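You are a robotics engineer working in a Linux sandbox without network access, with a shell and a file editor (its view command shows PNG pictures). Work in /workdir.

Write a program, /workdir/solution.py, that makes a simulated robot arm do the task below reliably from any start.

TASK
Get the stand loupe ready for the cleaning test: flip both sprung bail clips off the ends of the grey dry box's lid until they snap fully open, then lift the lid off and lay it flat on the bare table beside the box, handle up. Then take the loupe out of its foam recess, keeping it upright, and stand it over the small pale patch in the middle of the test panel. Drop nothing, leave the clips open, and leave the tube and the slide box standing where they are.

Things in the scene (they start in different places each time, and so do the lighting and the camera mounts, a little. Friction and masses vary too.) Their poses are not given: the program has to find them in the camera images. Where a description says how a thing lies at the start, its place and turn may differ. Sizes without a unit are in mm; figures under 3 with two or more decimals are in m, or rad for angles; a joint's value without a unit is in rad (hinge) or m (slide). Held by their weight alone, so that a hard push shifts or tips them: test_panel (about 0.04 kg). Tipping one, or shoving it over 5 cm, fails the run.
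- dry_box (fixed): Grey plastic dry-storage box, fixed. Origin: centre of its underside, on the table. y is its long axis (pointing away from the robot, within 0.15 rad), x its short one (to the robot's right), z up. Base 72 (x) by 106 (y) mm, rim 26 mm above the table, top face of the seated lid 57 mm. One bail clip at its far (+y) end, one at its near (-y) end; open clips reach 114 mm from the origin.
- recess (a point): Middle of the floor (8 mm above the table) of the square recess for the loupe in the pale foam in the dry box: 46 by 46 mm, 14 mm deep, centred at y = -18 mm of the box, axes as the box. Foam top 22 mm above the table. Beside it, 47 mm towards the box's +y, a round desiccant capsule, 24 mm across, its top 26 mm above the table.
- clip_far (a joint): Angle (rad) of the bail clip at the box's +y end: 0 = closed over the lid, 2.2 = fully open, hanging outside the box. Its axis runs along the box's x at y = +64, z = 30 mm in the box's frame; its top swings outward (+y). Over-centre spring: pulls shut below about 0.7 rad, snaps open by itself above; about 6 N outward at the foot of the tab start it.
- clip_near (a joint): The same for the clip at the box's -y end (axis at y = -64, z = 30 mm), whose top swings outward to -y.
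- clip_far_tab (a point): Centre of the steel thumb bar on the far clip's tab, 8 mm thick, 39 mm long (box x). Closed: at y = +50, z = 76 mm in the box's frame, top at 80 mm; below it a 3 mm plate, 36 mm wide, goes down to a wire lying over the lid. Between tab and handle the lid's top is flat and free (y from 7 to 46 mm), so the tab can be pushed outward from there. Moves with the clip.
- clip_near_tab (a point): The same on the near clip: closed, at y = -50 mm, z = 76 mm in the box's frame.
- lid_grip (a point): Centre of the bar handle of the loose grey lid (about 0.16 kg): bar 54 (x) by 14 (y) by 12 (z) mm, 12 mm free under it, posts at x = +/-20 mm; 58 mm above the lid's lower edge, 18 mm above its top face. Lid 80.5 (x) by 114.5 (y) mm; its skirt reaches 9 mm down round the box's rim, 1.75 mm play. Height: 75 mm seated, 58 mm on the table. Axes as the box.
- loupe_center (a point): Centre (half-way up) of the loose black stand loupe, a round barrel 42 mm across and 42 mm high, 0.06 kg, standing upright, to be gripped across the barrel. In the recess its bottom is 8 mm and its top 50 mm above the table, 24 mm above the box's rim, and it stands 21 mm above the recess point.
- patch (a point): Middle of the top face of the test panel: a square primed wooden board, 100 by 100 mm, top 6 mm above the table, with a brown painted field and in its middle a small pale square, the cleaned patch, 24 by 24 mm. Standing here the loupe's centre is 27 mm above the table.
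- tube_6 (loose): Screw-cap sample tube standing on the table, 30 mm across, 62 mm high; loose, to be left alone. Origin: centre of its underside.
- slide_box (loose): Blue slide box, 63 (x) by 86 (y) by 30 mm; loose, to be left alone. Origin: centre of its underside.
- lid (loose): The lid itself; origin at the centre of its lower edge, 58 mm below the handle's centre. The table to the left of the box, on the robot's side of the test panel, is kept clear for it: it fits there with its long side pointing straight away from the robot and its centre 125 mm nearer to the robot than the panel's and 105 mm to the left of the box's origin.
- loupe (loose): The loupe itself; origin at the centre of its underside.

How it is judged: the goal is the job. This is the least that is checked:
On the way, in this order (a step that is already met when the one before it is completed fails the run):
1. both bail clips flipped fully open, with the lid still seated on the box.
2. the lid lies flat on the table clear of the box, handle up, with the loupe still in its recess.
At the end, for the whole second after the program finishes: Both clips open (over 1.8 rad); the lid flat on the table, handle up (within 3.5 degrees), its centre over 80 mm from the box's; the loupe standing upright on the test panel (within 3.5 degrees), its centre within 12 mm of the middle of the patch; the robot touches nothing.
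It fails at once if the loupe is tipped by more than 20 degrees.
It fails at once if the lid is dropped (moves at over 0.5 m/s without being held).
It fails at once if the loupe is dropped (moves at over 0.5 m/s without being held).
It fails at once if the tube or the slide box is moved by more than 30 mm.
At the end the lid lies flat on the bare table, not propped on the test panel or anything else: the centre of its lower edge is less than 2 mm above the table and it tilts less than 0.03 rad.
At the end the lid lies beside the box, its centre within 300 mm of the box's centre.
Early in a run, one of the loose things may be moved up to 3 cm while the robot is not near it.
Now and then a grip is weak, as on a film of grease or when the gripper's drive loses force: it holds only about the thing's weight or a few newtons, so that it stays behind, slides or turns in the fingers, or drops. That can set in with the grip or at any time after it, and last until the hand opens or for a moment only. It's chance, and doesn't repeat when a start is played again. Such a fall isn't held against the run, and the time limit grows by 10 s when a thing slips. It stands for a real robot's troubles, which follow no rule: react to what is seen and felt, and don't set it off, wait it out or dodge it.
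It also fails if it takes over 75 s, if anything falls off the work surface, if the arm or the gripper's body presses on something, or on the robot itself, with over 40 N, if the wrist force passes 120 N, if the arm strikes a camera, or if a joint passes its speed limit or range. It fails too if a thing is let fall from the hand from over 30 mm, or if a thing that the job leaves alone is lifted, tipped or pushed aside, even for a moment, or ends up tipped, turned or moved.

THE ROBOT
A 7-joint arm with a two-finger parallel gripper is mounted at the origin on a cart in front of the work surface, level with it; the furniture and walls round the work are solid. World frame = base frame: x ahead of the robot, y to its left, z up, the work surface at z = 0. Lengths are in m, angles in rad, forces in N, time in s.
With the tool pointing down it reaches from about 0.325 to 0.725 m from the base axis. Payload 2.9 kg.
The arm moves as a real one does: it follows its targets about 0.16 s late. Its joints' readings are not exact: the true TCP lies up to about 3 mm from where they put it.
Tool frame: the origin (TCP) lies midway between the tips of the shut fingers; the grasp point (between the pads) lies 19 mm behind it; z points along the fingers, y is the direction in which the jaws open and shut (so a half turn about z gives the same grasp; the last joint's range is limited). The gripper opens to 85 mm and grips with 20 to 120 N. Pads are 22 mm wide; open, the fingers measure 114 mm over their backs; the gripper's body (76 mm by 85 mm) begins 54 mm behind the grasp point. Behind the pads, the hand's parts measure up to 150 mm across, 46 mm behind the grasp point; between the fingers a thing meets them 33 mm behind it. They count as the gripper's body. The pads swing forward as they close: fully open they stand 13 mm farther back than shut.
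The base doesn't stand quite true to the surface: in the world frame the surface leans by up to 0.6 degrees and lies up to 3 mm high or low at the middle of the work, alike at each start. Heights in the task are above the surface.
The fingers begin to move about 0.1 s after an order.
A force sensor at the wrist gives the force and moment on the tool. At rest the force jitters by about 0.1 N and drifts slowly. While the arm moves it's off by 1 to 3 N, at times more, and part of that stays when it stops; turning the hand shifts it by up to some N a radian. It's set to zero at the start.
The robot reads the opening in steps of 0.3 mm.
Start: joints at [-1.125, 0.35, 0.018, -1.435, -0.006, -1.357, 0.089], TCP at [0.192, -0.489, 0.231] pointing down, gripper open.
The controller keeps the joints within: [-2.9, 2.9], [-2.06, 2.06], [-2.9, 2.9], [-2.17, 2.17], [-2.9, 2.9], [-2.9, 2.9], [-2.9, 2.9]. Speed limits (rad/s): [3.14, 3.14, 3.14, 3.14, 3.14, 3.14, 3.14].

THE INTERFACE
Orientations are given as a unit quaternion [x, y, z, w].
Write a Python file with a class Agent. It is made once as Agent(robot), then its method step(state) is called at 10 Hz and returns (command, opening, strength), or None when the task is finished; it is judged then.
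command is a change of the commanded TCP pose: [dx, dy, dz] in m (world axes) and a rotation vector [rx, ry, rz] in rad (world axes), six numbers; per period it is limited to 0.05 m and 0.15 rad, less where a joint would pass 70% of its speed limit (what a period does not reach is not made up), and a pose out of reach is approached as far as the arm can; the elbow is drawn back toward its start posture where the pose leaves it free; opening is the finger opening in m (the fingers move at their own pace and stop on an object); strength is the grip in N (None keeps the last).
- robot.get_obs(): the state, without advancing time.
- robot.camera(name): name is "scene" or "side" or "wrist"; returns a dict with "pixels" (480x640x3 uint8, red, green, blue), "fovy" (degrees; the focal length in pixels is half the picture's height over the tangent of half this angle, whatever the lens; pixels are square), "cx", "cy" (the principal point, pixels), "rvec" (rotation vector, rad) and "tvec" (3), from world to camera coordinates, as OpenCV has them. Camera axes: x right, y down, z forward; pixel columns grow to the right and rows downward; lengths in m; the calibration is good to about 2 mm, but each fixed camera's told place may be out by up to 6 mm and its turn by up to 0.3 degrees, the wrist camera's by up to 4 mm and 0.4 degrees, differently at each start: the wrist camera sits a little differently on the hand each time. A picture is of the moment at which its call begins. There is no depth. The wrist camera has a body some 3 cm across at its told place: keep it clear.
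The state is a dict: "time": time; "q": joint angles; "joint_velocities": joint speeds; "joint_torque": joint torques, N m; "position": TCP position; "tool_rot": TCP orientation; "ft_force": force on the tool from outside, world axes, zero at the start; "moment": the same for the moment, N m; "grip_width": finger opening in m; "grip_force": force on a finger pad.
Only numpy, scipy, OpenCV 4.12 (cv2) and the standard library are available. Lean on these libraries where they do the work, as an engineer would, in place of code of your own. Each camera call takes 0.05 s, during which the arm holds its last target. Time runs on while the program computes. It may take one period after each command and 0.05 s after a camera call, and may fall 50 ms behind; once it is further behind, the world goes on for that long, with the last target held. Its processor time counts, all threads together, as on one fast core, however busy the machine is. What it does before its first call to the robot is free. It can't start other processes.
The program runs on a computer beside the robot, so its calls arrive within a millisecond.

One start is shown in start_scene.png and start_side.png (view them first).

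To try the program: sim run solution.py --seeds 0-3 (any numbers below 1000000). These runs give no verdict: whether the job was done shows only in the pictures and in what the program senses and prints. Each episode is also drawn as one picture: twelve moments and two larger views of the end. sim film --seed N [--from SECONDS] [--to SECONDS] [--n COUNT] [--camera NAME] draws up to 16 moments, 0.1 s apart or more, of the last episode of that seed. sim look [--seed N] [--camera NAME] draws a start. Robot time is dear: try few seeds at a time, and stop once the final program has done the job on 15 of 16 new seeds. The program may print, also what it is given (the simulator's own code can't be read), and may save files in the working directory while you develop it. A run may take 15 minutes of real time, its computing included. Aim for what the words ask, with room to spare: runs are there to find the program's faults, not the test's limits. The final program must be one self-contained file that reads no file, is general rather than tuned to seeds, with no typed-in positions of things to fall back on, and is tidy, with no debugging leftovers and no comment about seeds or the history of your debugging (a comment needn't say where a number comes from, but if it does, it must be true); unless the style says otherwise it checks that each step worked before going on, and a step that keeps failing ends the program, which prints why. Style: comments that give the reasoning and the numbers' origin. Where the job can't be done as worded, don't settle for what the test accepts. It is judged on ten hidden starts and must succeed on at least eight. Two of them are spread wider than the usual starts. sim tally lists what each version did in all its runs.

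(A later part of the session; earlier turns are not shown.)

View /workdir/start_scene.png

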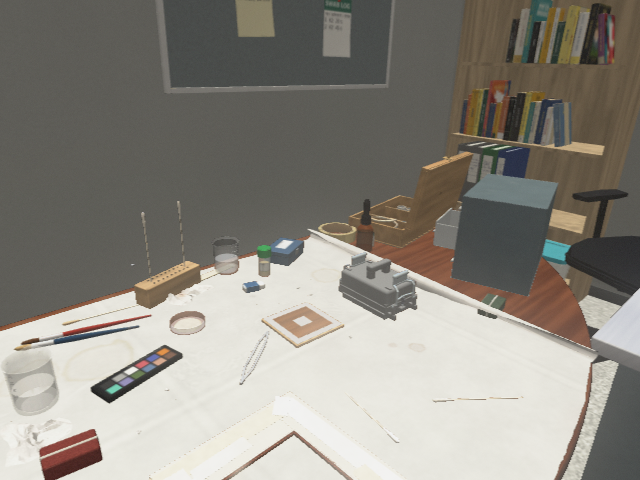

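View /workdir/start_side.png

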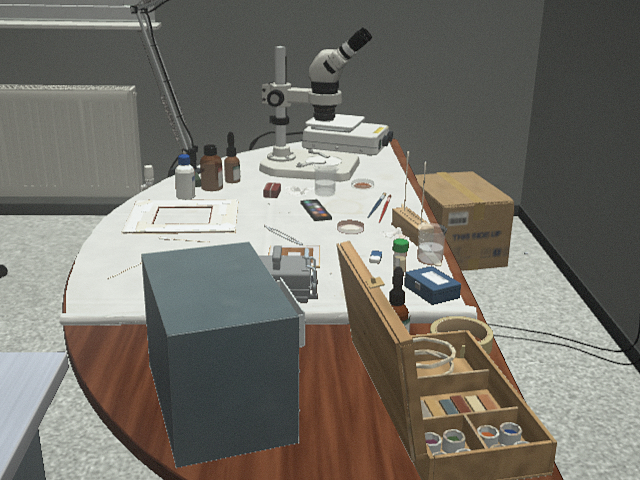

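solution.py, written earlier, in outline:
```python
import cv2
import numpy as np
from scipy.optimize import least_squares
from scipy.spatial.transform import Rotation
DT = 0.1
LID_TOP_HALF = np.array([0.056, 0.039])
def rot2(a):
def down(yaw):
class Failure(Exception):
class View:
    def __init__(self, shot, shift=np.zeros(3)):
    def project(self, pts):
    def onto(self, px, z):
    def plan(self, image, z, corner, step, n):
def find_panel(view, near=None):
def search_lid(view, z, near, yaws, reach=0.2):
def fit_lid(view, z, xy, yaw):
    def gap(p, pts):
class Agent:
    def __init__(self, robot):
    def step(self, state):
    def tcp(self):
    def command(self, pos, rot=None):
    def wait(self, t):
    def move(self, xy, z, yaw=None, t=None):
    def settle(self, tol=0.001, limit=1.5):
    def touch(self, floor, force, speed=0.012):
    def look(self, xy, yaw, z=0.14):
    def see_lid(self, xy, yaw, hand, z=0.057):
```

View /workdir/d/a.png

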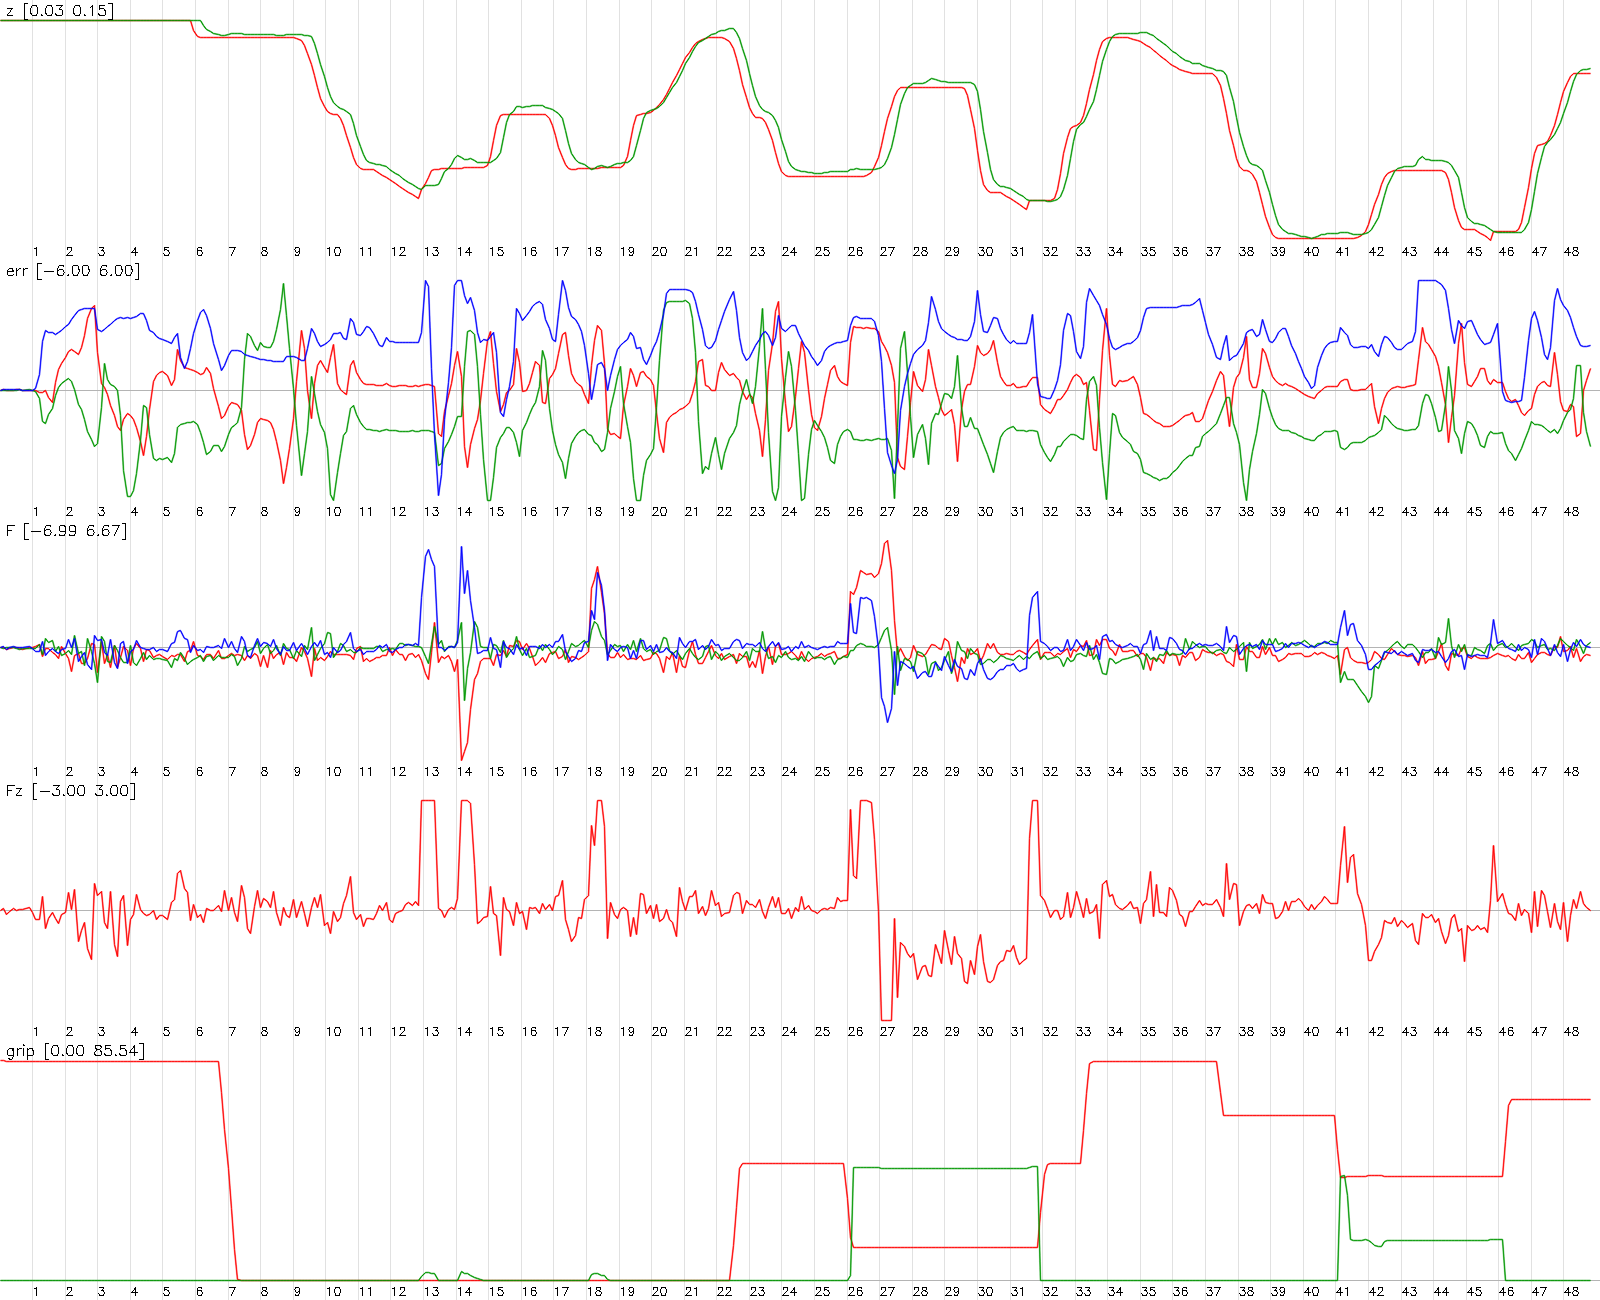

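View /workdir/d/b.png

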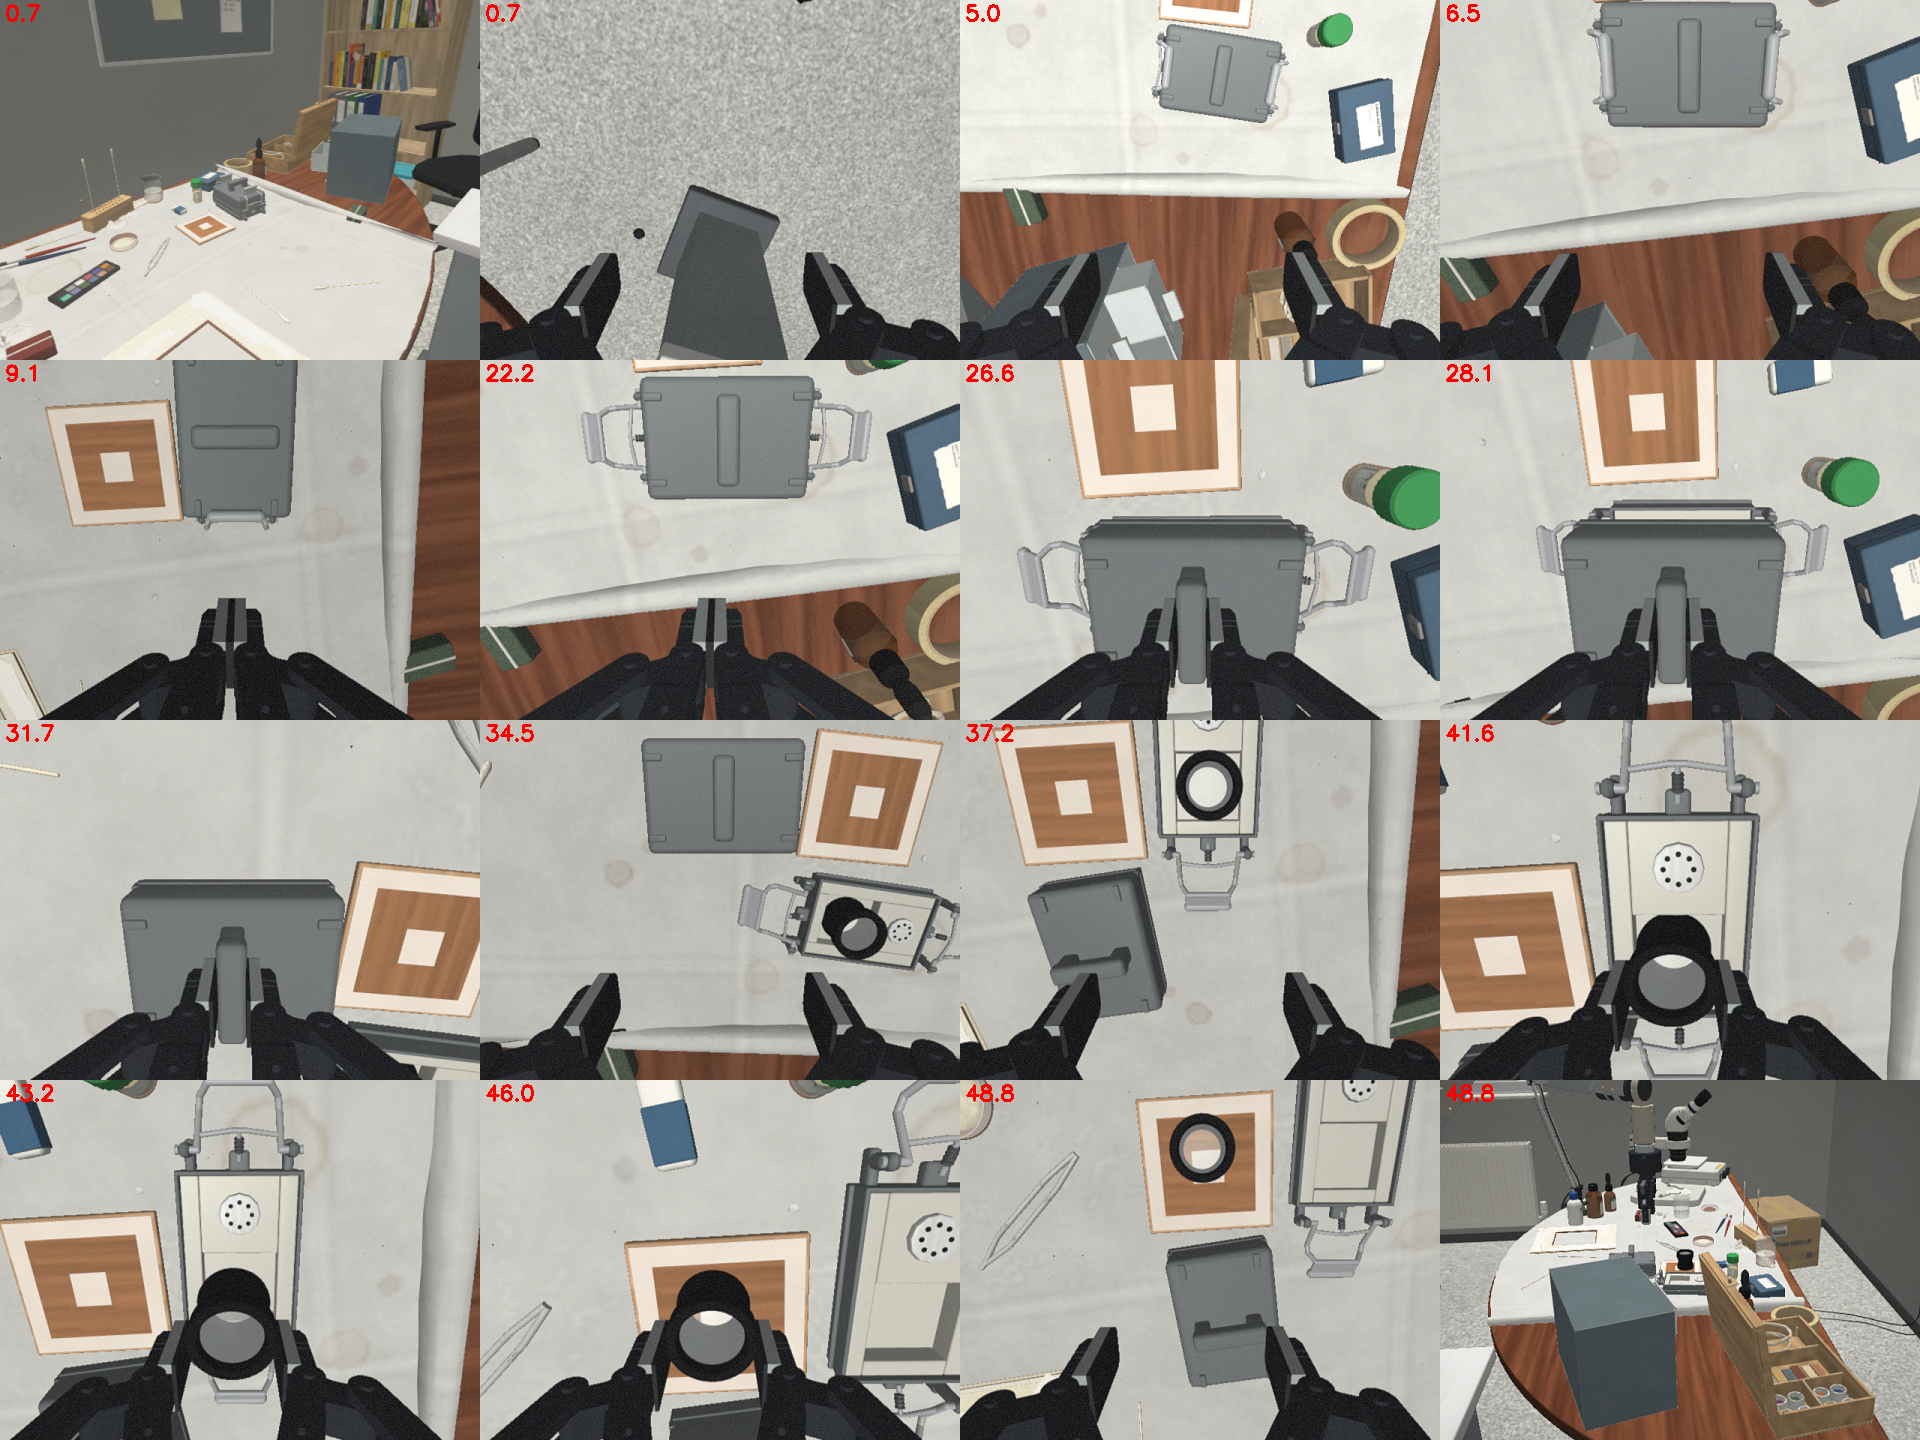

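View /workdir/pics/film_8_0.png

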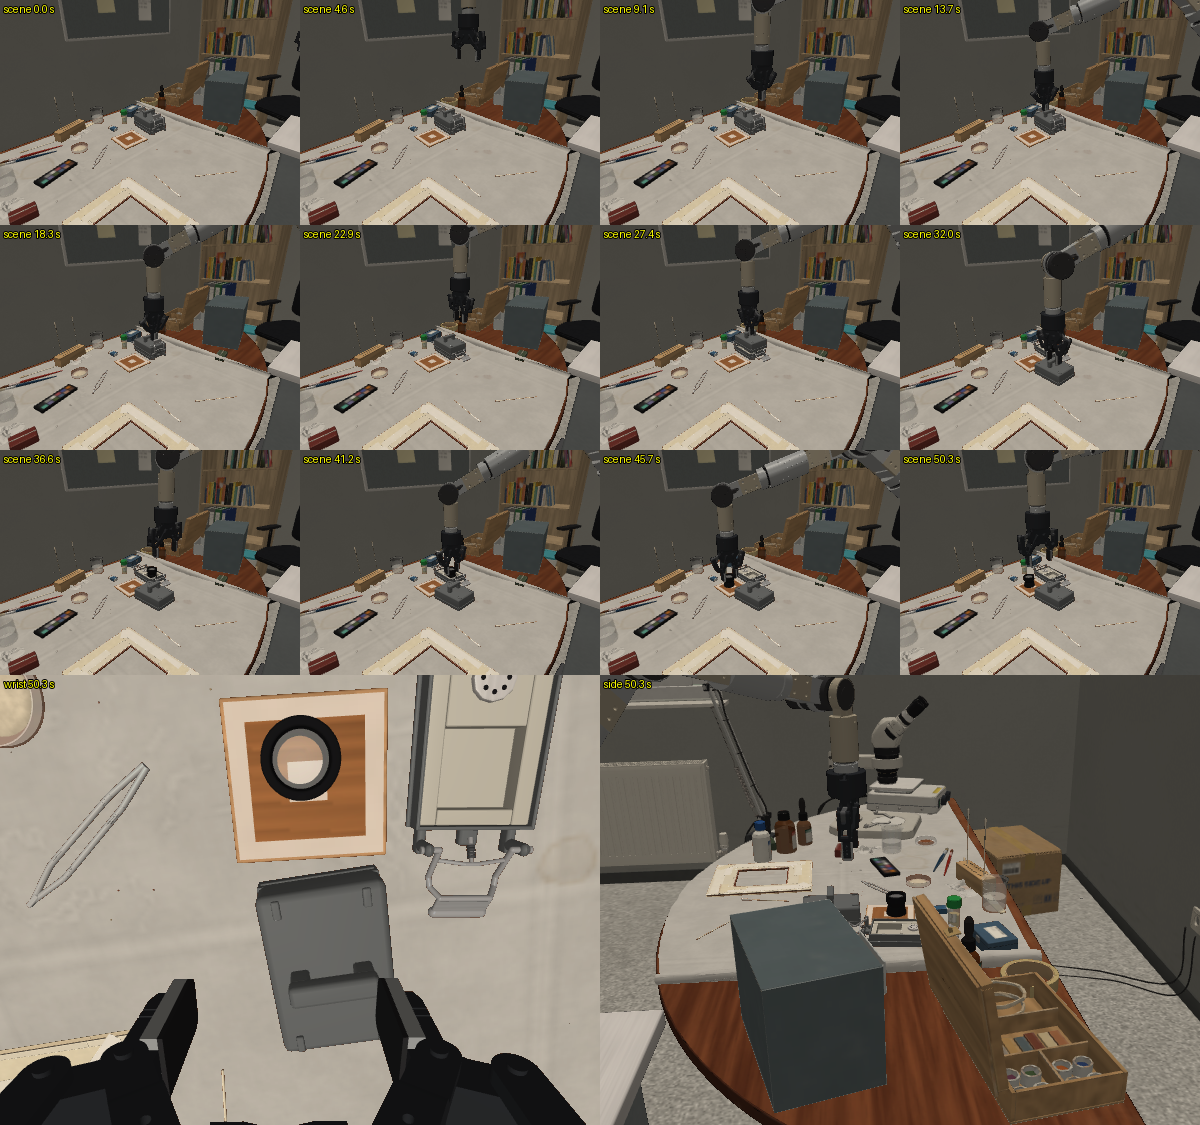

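```bash
cd /workdir; cat > solution.py <<'E'
"""Open the dry box, lay its lid aside and stand the loupe on the panel's patch.

The scene camera finds the panel, which tells the arm where to look; all else is
measured with the wrist camera. The job is one generator that yields a command
per period. Each step is checked by sight or feel and is repeated if it failed.

Units are m, rad, N and s; heights are above the table. Sizes come from the task
text unless marked "measured". A thing's own frame has x along its long side
(the task's box y), so that yaw 0 means "pointing straight away from the robot".
"""
from dataclasses import dataclass

import cv2
import numpy as np
from scipy.optimize import least_squares
from scipy.spatial import cKDTree
from scipy.spatial.transform import Rotation

cv2.setNumThreads(1)  # The time of all threads counts, so more gain nothing.

DT = 0.1
TRIES = 4
QUARTER = np.pi / 2
UP = np.array([0.0, 0.0, 1.0])
WIDE_OPEN = 0.085
GRIP = 40.0  # 25 times the weight of the lid, the heavier load.

# Peak rates of a move: the speeds are just under the caps of 0.05 m and 0.15 rad
# a period, since what is cut off a command is not made up.
SPEED, TURN_RATE, ACCELERATION = 0.47, 1.4, 0.5
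TRAVEL_Z = 0.25  # The cases on the way to the work stand 0.175 high (measured).
LOOK_Z = 0.14  # About 0.6 mm a pixel, with the fingers well above the box.

PANEL_HALF, PANEL_TOP, PATCH_HALF = 0.050, 0.006, 0.012
FIELD_HALF = 0.036  # The brown field (measured).
LID_HALF = np.array([0.05725, 0.04025])
LID_HEIGHT, LID_SEAT = 0.040, 0.017  # Seated, its lower edge is 26 - 9 mm high.
LID_TOP = LID_SEAT + LID_HEIGHT
LOUPE_RADIUS, LOUPE_HEIGHT = 0.021, 0.042
RECESS = np.array([-0.018, 0.0, 0.008])
RIM = 0.026


class Failure(Exception):
    """The job cannot go on; the text says why."""


def about_z(yaw):
    return Rotation.from_euler("z", yaw)


def hand_down(yaw):
    """Fingers down, the camera's side facing `yaw`, the jaws closing across it."""
    return Rotation.from_euler("xz", [np.pi, yaw])


def at_height(point, z):
    return np.r_[point[:2], z]


@dataclass
class Pose:
    pos: np.ndarray
    rot: Rotation

    def __call__(self, local):
        return self.pos + self.rot.apply(local)

    @property
    def yaw(self):
        return self.rot.as_euler("ZYX")[0]

    @property
    def tilt(self):
        return np.arccos(min(1.0, self.rot.apply(UP)[2]))


def rectangle(half, z):
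    return np.c_[np.array([[1, 1], [-1, 1], [-1, -1], [1, -1]]) * half, [z] * 4]


def circle(radius, z):
    angles = np.linspace(0, 2 * np.pi, 40, endpoint=False)
    return np.c_[radius * np.cos(angles), radius * np.sin(angles), [z] * 40]


@dataclass
class Thing:
    """How a thing looks and is handled, in its own frame (origin underneath)."""
    name: str
    colour: str  # The View mask in which it shows.
    hull: np.ndarray  # Points whose convex hull gives its outline.
    mark: tuple  # A feature that the wrist camera sees while it is held.
    hand_yaw: float
    grip_z: float  # Where the TCP goes,
    top_z: float  # and the highest point that the fingers must clear.
    width: float
    opening: float
    carry_z: float  # Height of its underside on the way.


# The fingertips stop 4 mm over the lid, which puts the whole bar on the pads.
# It is carried 17 mm over the loupe's top, room to sag in a weak grip. Its
# rounded shoulder looks like a sharp one of 112 by 78.5 mm, 37 mm up (measured).
LID = Thing("lid", "grey",
            np.vstack([rectangle(LID_HALF, 0), rectangle([0.056, 0.03925], 0.037)]),
            mark=(0, 0.027, 0.058), hand_yaw=QUARTER, grip_z=LID_HEIGHT + 0.004,
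            top_z=0.064, width=0.014, opening=0.045, carry_z=0.067)
# The jaws close across the box, away from capsule and hinges. Opened this far
# the pads stand back, so a TCP 1 mm over the rim is the deepest safe grip.
LOUPE = Thing("loupe", "black",
              np.vstack([circle(LOUPE_RADIUS, 0), circle(LOUPE_RADIUS, LOUPE_HEIGHT)]),
              mark=(-0.011, 0, LOUPE_HEIGHT), hand_yaw=0.0, grip_z=0.019,
              top_z=LOUPE_HEIGHT, width=0.042, opening=0.066, carry_z=RIM + 0.014)


# ------------------------------------------------------------------- seeing

class View:
    """One picture with its geometry; `shift` corrects the camera's told place."""

    def __init__(self, shot, shift=0.0):
        rgb = cv2.GaussianBlur(shot["pixels"].astype(np.float32), (3, 3), 0)
        focal = len(rgb) / 2 / np.tan(np.radians(shot["fovy"]) / 2)
        lens = np.array([[focal, 0, shot["cx"]], [0, focal, shot["cy"]], [0, 0, 1]])
        turn = Rotation.from_rotvec(shot["rvec"]).as_matrix()
        self.matrix = lens @ turn
        self.eye = -turn.T @ shot["tvec"] + shift
        # Brightness is taken relative to the pale sheet on the table, so that
        # the lighting drops out: the lid is near 0.6, the loupe near 0.15.
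        r, g, b = cv2.split(rgb)
        high, low = cv2.max(cv2.max(r, g), b), cv2.min(cv2.min(r, g), b)
        neutral = high - low < 0.25 * high + 4
        self.tone = g / np.percentile(g[neutral][::16], 75)
        self.grey = neutral & (self.tone > 0.22) & (self.tone < 0.78)
        self.black = high < 0.4 * np.percentile(high[neutral][::16], 75)
        self.brown = np.clip((r - b) / (r + 10), 0, 0.45)

    def project(self, points):
        rays = (points - self.eye) @ self.matrix.T
        return rays[..., :2] / rays[..., 2:]

    def plan(self, image, corner, step, size, yaw=0.0):
        """`image` resampled on a level grid that starts at the point `corner`."""
        grid = np.c_[step * about_z(yaw).as_matrix()[:, :2], corner - self.eye]
        return cv2.warpPerspective(np.float32(image), self.matrix @ grid, size,
                                   flags=cv2.WARP_INVERSE_MAP | cv2.INTER_LINEAR)

    def edges(self, colour):
        """Outline pixels of a mask, without wires, rims or the picture's border."""
        mask = cv2.morphologyEx(np.uint8(getattr(self, colour)), cv2.MORPH_OPEN,
                                cv2.getStructuringElement(cv2.MORPH_ELLIPSE, (7, 7)))
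        contours, _ = cv2.findContours(mask, cv2.RETR_LIST, cv2.CHAIN_APPROX_NONE)
        pixels = np.vstack([np.zeros((1, 1, 2)), *contours])[:, 0]
        return pixels[((pixels > 1) & (pixels + 2 < mask.shape[::-1])).all(axis=1)]


def search(view, image, centre, reach, step, pattern, radius, yaws):
    """Best normalised correlation of a flat pattern with a plan view of `image`.

    `pattern` gives the depth of points inside the shape (negative outside).
    Returns the score and the pose, at the height of `centre`.
    """
    corner = centre - [reach, reach, 0]
    plan = view.plan(image, corner, step, (round(2 * reach / step),) * 2)
    plan[::2] += 0.05  # Faint stripes: blank areas would otherwise score 0 / 0.
    n = round(radius / step)
    grid = np.stack(np.meshgrid(*[np.arange(-n, n + 1) * step] * 2), axis=-1)
    found = []
    for yaw in yaws:
        depth = pattern(grid @ about_z(yaw).as_matrix()[:2, :2])
        template = np.float32(np.clip(depth / step + 0.5, 0, 1))
        _, score, _, cell = cv2.minMaxLoc(
            cv2.matchTemplate(plan, template, cv2.TM_CCOEFF_NORMED))
        found.append((score, Pose(corner + step * np.r_[np.add(cell, n), 0], about_z(yaw))))
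    return max(found, key=lambda match: match[0])


def field_pattern(xy):
    out = np.abs(xy).max(axis=-1)
    return np.minimum(FIELD_HALF - out, out - PATCH_HALF)


def lid_pattern(xy):
    return (LID_HALF - np.abs(xy)).min(axis=-1)


def loupe_pattern(xy):
    out = np.linalg.norm(xy, axis=-1)
    return np.minimum(LOUPE_RADIUS - out, out - 0.014)  # Lens radius (measured).


def spot_panel(view):
    """The panel anywhere within the arm's reach, to a centimetre or two."""
    return search(view, view.brown, PANEL_TOP * UP, 0.85, 0.003, field_pattern, 0.046,
                  np.linspace(0, QUARTER, 8, endpoint=False))


def find_panel(view, near):
    """The panel to a millimetre, or None if it is not in plain view."""
    score, pose = search(view, view.brown, near, 0.11, 0.001, field_pattern, 0.046,
                         np.linspace(0, QUARTER, 24, endpoint=False))
    return pose if score > 0.65 else None


def spot_lid(view, near, reach):
    """Rough pose of the lid, supposing that it lies at the height of `near`."""
    _, top = search(view, view.grey, near + LID_HEIGHT * UP, reach, 0.0025, lid_pattern,
                    0.075, np.linspace(-QUARTER, QUARTER, 36, endpoint=False))
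    return Pose(top.pos - LID_HEIGHT * UP, top.rot)


def spot_loupe(view, near, reach):
    """Rough pose of the loupe, supposing that it stands at the height of `near`."""
    _, top = search(view, view.black, near + LOUPE_HEIGHT * UP, reach, 0.001,
                    loupe_pattern, 0.027, [0.0])
    return Pose(top.pos - LOUPE_HEIGHT * UP, top.rot)


def outline(view, thing, pose):
    pixels = view.project(pose(thing.hull))
    return pixels[cv2.convexHull(np.float32(pixels), returnPoints=False)[:, 0]]


def outside(polygon, points):
    """Signed distance of points from a convex, anticlockwise polygon."""
    sides = np.roll(polygon, -1, axis=0) - polygon
    normals = sides[:, ::-1] * [1, -1] / np.linalg.norm(sides, axis=1, keepdims=True)
    return (points @ normals.T - (polygon * normals).sum(axis=1)).max(axis=1)


def fit(views, thing, start, turns="z"):
    """Refine a pose until the thing's outline lies on the edges in the pictures.

    Its place is free (height follows from apparent size), and so is its turn
    about the axes in `turns`. Returns the share of the outline that has an edge
    on it, and the pose.
    """
    edges = [view.edges(thing.colour) for view in views]
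    axes = np.eye(3)[["xyz".index(axis) for axis in turns]]

    def pose_of(p):
        return Pose(start.pos + p[:3], Rotation.from_rotvec(p[3:] @ axes) * start.rot)

    def gaps(p, pixels):
        # Contour pixels lie inside the mask, on average half a pixel deep.
        return [outside(outline(view, thing, pose_of(p)), these) + 0.5
                for view, these in zip(views, pixels)]

    p = np.zeros(3 + len(turns))
    for band in (16, 8, 3):  # Pixels: clutter is shut out as the fit closes in.
        near = [these[np.abs(gap) < band] for these, gap in zip(edges, gaps(p, edges))]
        if min(map(len, near)) < 30:
            return 0.0, start
        p = least_squares(lambda q: np.concatenate(gaps(q, near)), p, loss="cauchy",
                          f_scale=band / 4, x_scale="jac", max_nfev=15).x
    shares = []
    for view, pixels in zip(views, near):
        ring = outline(view, thing, pose_of(p))
        ring = np.vstack([ring, ring[0]])
        run = np.r_[0, np.cumsum(np.linalg.norm(np.diff(ring, axis=0), axis=1))]
        samples = [np.interp(np.linspace(0, run[-1], 200), run, axis) for axis in ring.T]
        shares.append(np.mean(cKDTree(pixels).query(np.transpose(samples))[0] < 2))
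    return np.mean(shares), pose_of(p)


def fit_fallen_lid(views, rough):
    """Full pose of a lid that may lean on something: the best of several starts."""
    leans = [(0, 0), (0.3, 0), (-0.3, 0), (0.6, 0), (-0.6, 0), (0, 0.3), (0, -0.3)]
    middle = rough(LID_HEIGHT / 2 * UP)
    fits = []
    for lean in leans:
        rot = rough.rot * Rotation.from_euler("xy", lean)
        fits.append(fit(views, LID, Pose(middle - rot.apply(LID_HEIGHT / 2 * UP), rot), "xyz"))
    return fit(views, LID, max(fits, key=lambda result: result[0])[1], "xyz")


def clip_is_open(view, box, end):
    """True if the thumb bar at this end (+1 far, -1 near) shows at its open place.

    Turning the closed bar by 2.2 rad about its hinge puts it 109 mm out and
    14 mm up. A strip across that place is even in tone unless the bar is there.
    """
    strip = view.plan(view.tone, box([end * 0.109 - 0.009, -0.012, 0.014]),
                      0.001, (19, 25), box.yaw)
    print("  clip", end, np.ptp(strip.mean(axis=0)))  #DBG
    return np.ptp(strip.mean(axis=0)) > 0.15


def lid_gap(lid, panel):
    """Gap between the footprints of lid and panel; negative if they overlap."""
    a, b = lid(rectangle(LID_HALF, 0))[:, :2], panel(rectangle(PANEL_HALF, 0))[:, :2]
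    return min(outside(a, b).min(), outside(b, a).min())


class Agent:
    def __init__(self, robot):
        self.robot = robot
        self.state = None
        self.opening = WIDE_OPEN
        self.pos = self.rot = None  # The commanded TCP pose.
        self.lens = None  # The wrist camera's told place in the tool frame,
        self.mount = np.zeros(3)  # and the correction to it.
        self.table = 0.0  # The table's height by the arm's own readings.
        self.box = self.panel = None
        self.script = self.job()

    def step(self, state):
        self.state = state
        try:
            return next(self.script), self.opening, GRIP
        except StopIteration:
            print("Done: clips open, lid on the table, loupe on the patch.")
        except Failure as why:
            print(f"Stopped: {why}.")
        return None

    # --------------------------------------------------------------- moving

    @property
    def tcp(self):
        return self.state["position"] - self.table * UP

    def command(self, pos, rot):
        change = np.r_[pos - self.pos, (rot * self.rot.inv()).as_rotvec()]
        self.pos, self.rot = pos, rot
        return change

    def wait(self, seconds):
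        """Hold still; returns the mean wrist force meanwhile."""
        forces = []
        for _ in range(round(seconds / DT)):
            yield np.zeros(6)
            forces.append(self.state["ft_force"])
        return np.mean(forces, axis=0)

    def move(self, pos, rot=None, seconds=DT, stop=lambda: False):
        """Straight minimum-jerk move; returns False if `stop` cut it short."""
        pos0, rot0 = self.pos, self.rot
        way = pos - pos0
        turn = np.zeros(3) if rot is None else (rot * rot0.inv()).as_rotvec()
        # This profile peaks at speed 1.875 d/T and acceleration 5.77 d/T^2.
        seconds = max(seconds, 1.875 * np.linalg.norm(way) / SPEED,
                      1.875 * np.linalg.norm(turn) / TURN_RATE,
                      np.sqrt(5.77 * np.linalg.norm(way) / ACCELERATION))
        for u in np.linspace(0, 1, int(np.ceil(seconds / DT)) + 1)[1:]:
            s = u ** 3 * (10 - 15 * u + 6 * u ** 2)
            yield self.command(pos0 + s * way, Rotation.from_rotvec(s * turn) * rot0)
            if stop():
                return False
        return True

    def rise(self, z):
        if self.pos[2] < z:
            yield from self.move(at_height(self.pos, z))

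    def settle(self):
        """Joint friction leaves errors of some mm for up to 1.3 s (measured)."""
        calm = 0
        for _ in range(13):
            yield np.zeros(6)
            calm = calm + 1 if np.linalg.norm(self.tcp - self.pos) < 0.0013 else 0
            if calm == 2:
                return

    def pushed(self, limit):
        """A test for the wrist force having changed by over `limit` from now."""
        zero = np.array(self.state["ft_force"])
        return lambda: np.linalg.norm(self.state["ft_force"] - zero) > limit

    def touch_down(self, lowest, force):
        """Creep down until pushed up by `force`; returns the TCP height or None.

        The arm gives about 1.5 N/mm (measured), so at 15 mm/s its lag adds only
        a few newtons.
        """
        zero = yield from self.wait(0.2)
        while self.pos[2] > lowest:
            yield self.command(self.pos - 0.015 * DT * UP, self.rot)
            if self.state["ft_force"][2] - zero[2] > force:
                height = self.tcp[2]
                yield self.command(at_height(self.pos, height), self.rot)
                return height
        return None

    # -------------------------------------------------------------- looking

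    def snap(self):
        return View(self.robot.camera("wrist"), self.rot.apply(self.mount))

    def look(self, point, yaw, beyond=0.03, z=LOOK_Z):
        """A wrist picture from nearly above `point`.

        The camera leans back towards the fingers and sees only 10 degrees ahead
        of the vertical, so it goes `beyond` the point to get all of a thing in.
        """
        hand = hand_down(yaw)
        goal = point + hand.apply([beyond, 0, 0] - self.lens)
        yield from self.move(at_height(goal, z), hand)
        yield from self.wait(0.2)
        return self.snap()

    def update_panel(self, view):
        """The panel is loose, so the newest good sighting of it is the one used."""
        seen = find_panel(view, self.panel.pos)
        print("  panel", seen and seen.pos)  #DBG
        self.panel = seen or self.panel
        return seen is not None

    def see_seated_lid(self, lid, yaw):
        for _ in range(TRIES):
            view = yield from self.look(lid.pos, yaw)
            share, lid = fit([view], LID, spot_lid(view, at_height(lid.pos, LID_SEAT), 0.14))
            print("  seated", share, lid.pos.round(4), lid.yaw)  #DBG
            if share > 0.6 and abs(lid.pos[2] - LID_SEAT) < 0.02:
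                return lid
        raise Failure("the dry box was not found beside the test panel")

    def see_lid(self, near):
        """Pose of the lid, wherever it has come to rest around `near`."""
        self.opening = WIDE_OPEN
        for _ in range(TRIES):
            view = yield from self.look(near, 0.0)
            rough = spot_lid(view, at_height(near, LID_SEAT / 2), 0.18)
            share, lid = fit([view], LID, rough)
            print("  lid", self.state["time"], share, lid.pos.round(4), lid.yaw)  #DBG
            seated = np.linalg.norm(lid.pos - self.box(LID_SEAT * UP)) < 0.005
            if share > 0.75 and seated or share > 0.88 and abs(lid.pos[2]) < 0.004:
                return lid
            # Perhaps it leans: a second view, from the side, tells by parallax.
            near = rough.pos
            second = yield from self.look(near + [0, 0.07, 0], 0.0)
            share, lid = fit_fallen_lid([view, second], rough)
            print("  fallen", self.state["time"], share, lid.pos.round(4), lid.rot.as_euler("ZYX"))  #DBG
            if share > 0.6:
                return lid
        raise Failure("the lid cannot be made out")

    def see_loupe(self, near):
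        """Pose of the loupe, wherever it stands around `near`."""
        self.opening = WIDE_OPEN
        for _ in range(TRIES):
            view = yield from self.look(near, self.box.yaw, 0.04)
            rough = spot_loupe(view, at_height(near, RECESS[2]), 0.14)
            share, loupe = fit([view], LOUPE, rough, "")
            print("  loupe", self.state["time"], share, loupe.pos.round(4))  #DBG
            overhead = np.linalg.norm((rough.pos - near)[:2]) < 0.03
            if share > 0.6 and overhead:
                if not self.update_panel(view):
                    self.update_panel((yield from self.look(self.panel.pos, self.box.yaw)))
                return Pose(loupe.pos, self.box.rot)
            near = rough.pos
        raise Failure("no upright loupe is to be seen")

    # ------------------------------------------------------------- handling

    def holds(self, thing):
        return abs(self.state["grip_width"] - thing.width) < 0.005

    def slip_gauge(self, mark):
        """A function that tells how far the held thing has moved in the fingers.

        It tracks the picture around the world point `mark`. From where the
        camera sits, a millimetre of sliding down moves it by over a pixel.
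        """
        view = self.snap()
        centre = tuple(view.project(mark))
        patch = cv2.getRectSubPix(view.tone, (50, 50), centre)

        def slip():
            window = cv2.getRectSubPix(self.snap().tone, (70, 110), centre)
            _, score, _, cell = cv2.minMaxLoc(
                cv2.matchTemplate(window, patch, cv2.TM_CCOEFF_NORMED))
            print("  slip", round(self.state["time"], 1), round(score, 2), cell, self.state["grip_force"], self.state["grip_width"])  #DBG
            # A mark that is not found has left the window, 30 pixels each way.
            return 0.0008 * (np.hypot(cell[0] - 10, cell[1] - 30) if score > 0.6 else 30)
        return slip

    def grasp(self, thing, pose):
        """Close the fingers on the thing; returns whether they have it."""
        hand = pose.rot * hand_down(thing.hand_yaw)
        self.opening = thing.opening
        yield from self.move(pose((thing.top_z + 0.015) * UP), hand)
        if not (yield from self.move(pose(thing.grip_z * UP), None, 1.0, self.pushed(8))):
            return False
        yield from self.settle()
        self.opening = 0.0
        yield from self.wait(0.6)  # They are shut on it after 0.4 s (measured).
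        return self.holds(thing)

    def lift(self, thing, pose):
        """Raise the thing to carrying height; returns its sag, or None if left behind."""
        def lost():
            return not self.holds(thing)

        slip = self.slip_gauge(pose(thing.mark))
        start = self.pos
        # After 7 mm the rim still guides the lid and the recess the loupe, so a
        # thing that does not follow the hand can be put back safely.
        yield from self.move(start + 0.007 * UP, seconds=0.3)
        yield from self.wait(0.3)
        if lost() or slip() > 0.003:
            yield from self.move(start)
            return None
        height = max(thing.carry_z + thing.grip_z, start[2] + 0.015)
        # A leaning lid needs extra room for its high side, once it is levelled.
        height += LID_HALF[0] * np.sin(pose.tilt)
        yield from self.move(at_height(start, height), None, 0.9, lost)
        sag = slip()
        if sag > 0.003 and not lost():
            yield from self.move(self.pos + min(sag, 0.015) * UP, stop=lost)
        return None if lost() else sag

    def put_down(self, thing, goal, sag):
        """Carry the thing over `goal` and lower it; returns whether it stayed held."""
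        def lost():
            return not self.holds(thing)

        hand = goal.rot * hand_down(thing.hand_yaw)
        rest = goal(thing.grip_z * UP)
        if not (yield from self.move(at_height(rest, self.pos[2]), hand, stop=lost)):
            return False
        # A thing that sagged on the way lands early; 4 N is over the sensor's
        # error in motion. Else the last 5 mm are felt for.
        if (yield from self.move(rest + (0.005 + sag) * UP, None, 0.9, self.pushed(4))):
            z = yield from self.touch_down(rest[2] - 0.012, 2.0)
            print("  down", z, rest[2], (self.tcp - rest).round(4))  #DBG
        else:
            yield self.command(at_height(rest, self.tcp[2]), self.rot)
        return not lost()

    def transfer(self, thing, pose, goal):
        """One try at moving a thing. Returns the place at which to look for it."""
        done = False
        if (yield from self.grasp(thing, pose)):
            sag = yield from self.lift(thing, pose)
            done = sag is not None and (yield from self.put_down(thing, goal, sag))
        if not done:
            print(f"The {thing.name} did not stay in the fingers; looking for it.")
        place = self.tcp
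        self.opening = thing.opening
        yield from self.wait(0.4)
        yield from self.move(self.pos - self.rot.apply(0.035 * UP))
        return place

    # -------------------------------------------------------------- the job

    def job(self):
        yield from self.wake()
        yield from self.locate()
        yield from self.open_clips()
        yield from self.lay_lid_aside()
        yield from self.stand_loupe()

    def wake(self):
        """Learn the commanded pose, of which only changes can be sent.

        The readings start some 3 mm off it and settle on it within 0.7 s of the
        first command that is not zero (measured).
        """
        for _ in range(8):
            yield np.r_[1e-5 * UP, 0, 0, 0]
        self.pos, self.rot = self.tcp, Rotation.from_quat(self.state["tool_rot"])
        self.lens = self.rot.inv().apply(self.snap().eye - self.pos)

    def locate(self):
        """Find panel and box, and calibrate the wrist camera on the box."""
        for camera in ("scene", "side") * 2:
            score, self.panel = spot_panel(View(self.robot.camera(camera)))
            print("  spot", score, self.panel.pos)  #DBG
            if score > 0.62:  # Measured: the panel 0.8 or more, clutter under 0.6.
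                break
        else:
            raise Failure("the test panel was not found")
        # The lid's place is in line with the panel and 105 mm left of the box.
        near = at_height(self.panel.pos - [0, 0.105, 0], LID_SEAT)
        view = yield from self.look(near, QUARTER, 0.05, TRAVEL_Z)
        rough = spot_lid(view, near, 0.22)
        # The error in the camera's place turns with the hand and the box does
        # not, so two sightings a quarter turn apart separate them.
        first = yield from self.see_seated_lid(rough, rough.yaw + QUARTER)
        hand = self.rot
        second = yield from self.see_seated_lid(first, first.yaw)
        turned = (hand.as_matrix() - self.rot.as_matrix())[:2, :2]
        self.mount = np.r_[np.linalg.solve(turned, (second.pos - first.pos)[:2]),
                           (first.pos[2] + second.pos[2]) / 2 - LID_SEAT]
        self.box = Pose(at_height(second.pos + self.rot.apply(self.mount), 0),
                        about_z((first.yaw + second.yaw) / 2))
        print("  mount", self.mount.round(4), "box", self.box.pos.round(4), "recess", self.box(RECESS).round(4))  #DBG

    def flip_clip(self, end, feel_height):
        """Push one clip outward with the flat side of the shut fingers."""
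        self.opening = 0.0
        # The 22 mm pads go in midway between handle (7 mm) and tab (46 mm), from
        # 15 mm over the handle to 9 mm over the lid: under the thumb bar, but
        # over the wire as it swings up.
        above, inside = (self.box([end * 0.0265, 0, z]) for z in (0.096, LID_TOP + 0.009))
        yield from self.move(above, hand_down(self.box.yaw))
        if (yield from self.move(inside, None, 0.9, self.pushed(8))):
            if feel_height:
                # The lid's top is of known height: touching it takes the base's
                # lean and the joints' errors out of all later heights.
                height = yield from self.touch_down(LID_TOP - 0.015, 2.0)
                if height is None:
                    raise Failure("the lid was not felt where it was seen")
                self.table = height - LID_TOP
                print("  table", self.table)  #DBG
                self.pos = self.pos - self.table * UP
                yield from self.move(inside)
            # The bar is over centre at 83 mm; the pads' edge goes on to 91 mm.
            yield from self.move(self.box([end * 0.080, 0, inside[2]]), None, 1.4,
                                 self.pushed(30))
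        yield from self.rise(above[2])

    def open_clips(self):
        shut = [1, -1]
        for attempt in range(TRIES):
            for end in shut:
                yield from self.flip_clip(end, feel_height=attempt == 0 and end == 1)
            # From here both clips and the panel show between the open fingers.
            self.opening = WIDE_OPEN
            view = yield from self.look(self.box.pos, self.box.yaw, 0.085)
            shut = [end for end in (1, -1) if not clip_is_open(view, self.box, end)]
            if not shut:
                if not self.update_panel(view):
                    view = yield from self.look(self.panel.pos, self.box.yaw)
                    if not self.update_panel(view):
                        raise Failure("the test panel is not where it was first seen")
                return
        raise Failure("a clip does not stay open")

    def lay_lid_aside(self):
        lid = Pose(self.box(LID_SEAT * UP), self.box.rot)
        for _ in range(TRIES):
            # The place that is kept clear, with 5 mm more room to the panel.
            goal = Pose(np.array([self.panel.pos[0] - 0.130, self.box.pos[1] + 0.105, 0]),
                        about_z(0))
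            lid = yield from self.see_lid((yield from self.transfer(LID, lid, goal)))
            print("  LID off", (lid.pos - goal.pos).round(4), lid_gap(lid, self.panel))  #DBG
            if (np.linalg.norm(lid.pos - goal.pos) < 0.015 and lid.tilt < 0.06
                    and lid_gap(lid, self.panel) > 0.002):
                return
            if lid.tilt > 0.8:
                raise Failure("the lid has fallen over, its handle out of reach")
        raise Failure("the lid could not be laid flat beside the box")

    def stand_loupe(self):
        loupe = yield from self.see_loupe(self.box(RECESS))
        for _ in range(TRIES):
            goal = Pose(self.panel.pos, self.box.rot)
            loupe = yield from self.see_loupe((yield from self.transfer(LOUPE, loupe, goal)))
            miss = loupe.pos - self.panel.pos
            print("  LOUPE off", miss.round(4))  #DBG
            # Within 4 mm the barrel still covers the patch to its corners.
            if np.linalg.norm(miss[:2]) < 0.004:
                return
        raise Failure("the loupe could not be stood on the patch")
E
python3 -c "
from solution import *
import pickle,time
L,S=pickle.load(open('d/r_63632.pkl','rb'))
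for k,n in((2,[.53,.37,.017]),(3,[.53,.37,.017]),(4,[.53,.37,.017]),(5,[.53,.37,.017]),(9,[.41,.48,0]),(10,[.41,.48,0])):
  t=time.time();v=View(S[k]);s,p=fit([v],LID,spot_lid(v,np.array(n),.14));print(k,s,p.pos,p.yaw,time.time()-t)
  if k<6:clip_is_open(v,Pose(p.pos-.017*UP,p.rot),1);clip_is_open(v,Pose(p.pos-.017*UP,p.rot),-1)
for k in (9,10,14):
  v=View(S[k]);s,p=fit([v],LOUPE,spot_loupe(v,np.array([.52,.43,.008]),.14),'');print(k,s,p.pos,find_panel(v,np.array([.52,.48,.006])))
t=time.time();v=View(S[9]);s,p=fit_fallen_lid([v,View(S[10])],spot_lid(v,np.array([.41,.48,0.008]),.14));print(s,p.pos,p.tilt,time.time()-t)
"
```

```text
2 0.7 [0.53828434 0.36915053 0.0209986 ] -0.15280190755040568 0.07526731491088867
  clip 1 0.006585121
  clip -1 0.058345795
3 0.64 [0.53972502 0.36821669 0.01860133] -0.15741103152281657 0.0659627914428711
  clip 1 0.008789301
  clip -1 0.059818268
4 0.61 [0.53959984 0.370993   0.01796698] -0.1548980703246584 0.06122732162475586
  clip 1 0.0
  clip -1 0.06123817
5 0.885 [0.53846743 0.36684828 0.01792673] -0.15278970939633885 0.06210613250732422
  clip 1 0.24310023
  clip -1 0.21792209
9 0.955 [0.41173895 0.47409486 0.00071004] -0.001337748471614249 0.0571284294128418
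10 0.84 [ 0.40917953  0.47801544 -0.00116527] -0.0025558201222582967 0.05776572227478027
9 0.93 [ 0.52589014  0.36500666 -0.00543151] Pose(pos=array([0.528, 0.471, 0.006]), rot=Rotation.from_matrix(array([[ 0.13052619, -0.99144486,  0.        ],
                            [ 0.99144486,  0.13052619,  0.        ],
                            [ 0.        ,  0.        ,  1.        ]])))
10 1.0 [0.51871014 0.37372016 0.00124435] Pose(pos=array([0.527, 0.474, 0.006]), rot=Rotation.from_matrix(array([[ 0.13052619, -0.99144486,  0.        ],
                            [ 0.99144486,  0.13052619,  0.        ],
                            [ 0.        ,  0.        ,  1.        ]])))
14 1.0 [ 0.53892344  0.47695811 -0.00143456] None
0.7125 [0.41066433 0.47765103 0.0028851 ] 0.11611554239178866 0.5425593852996826
```

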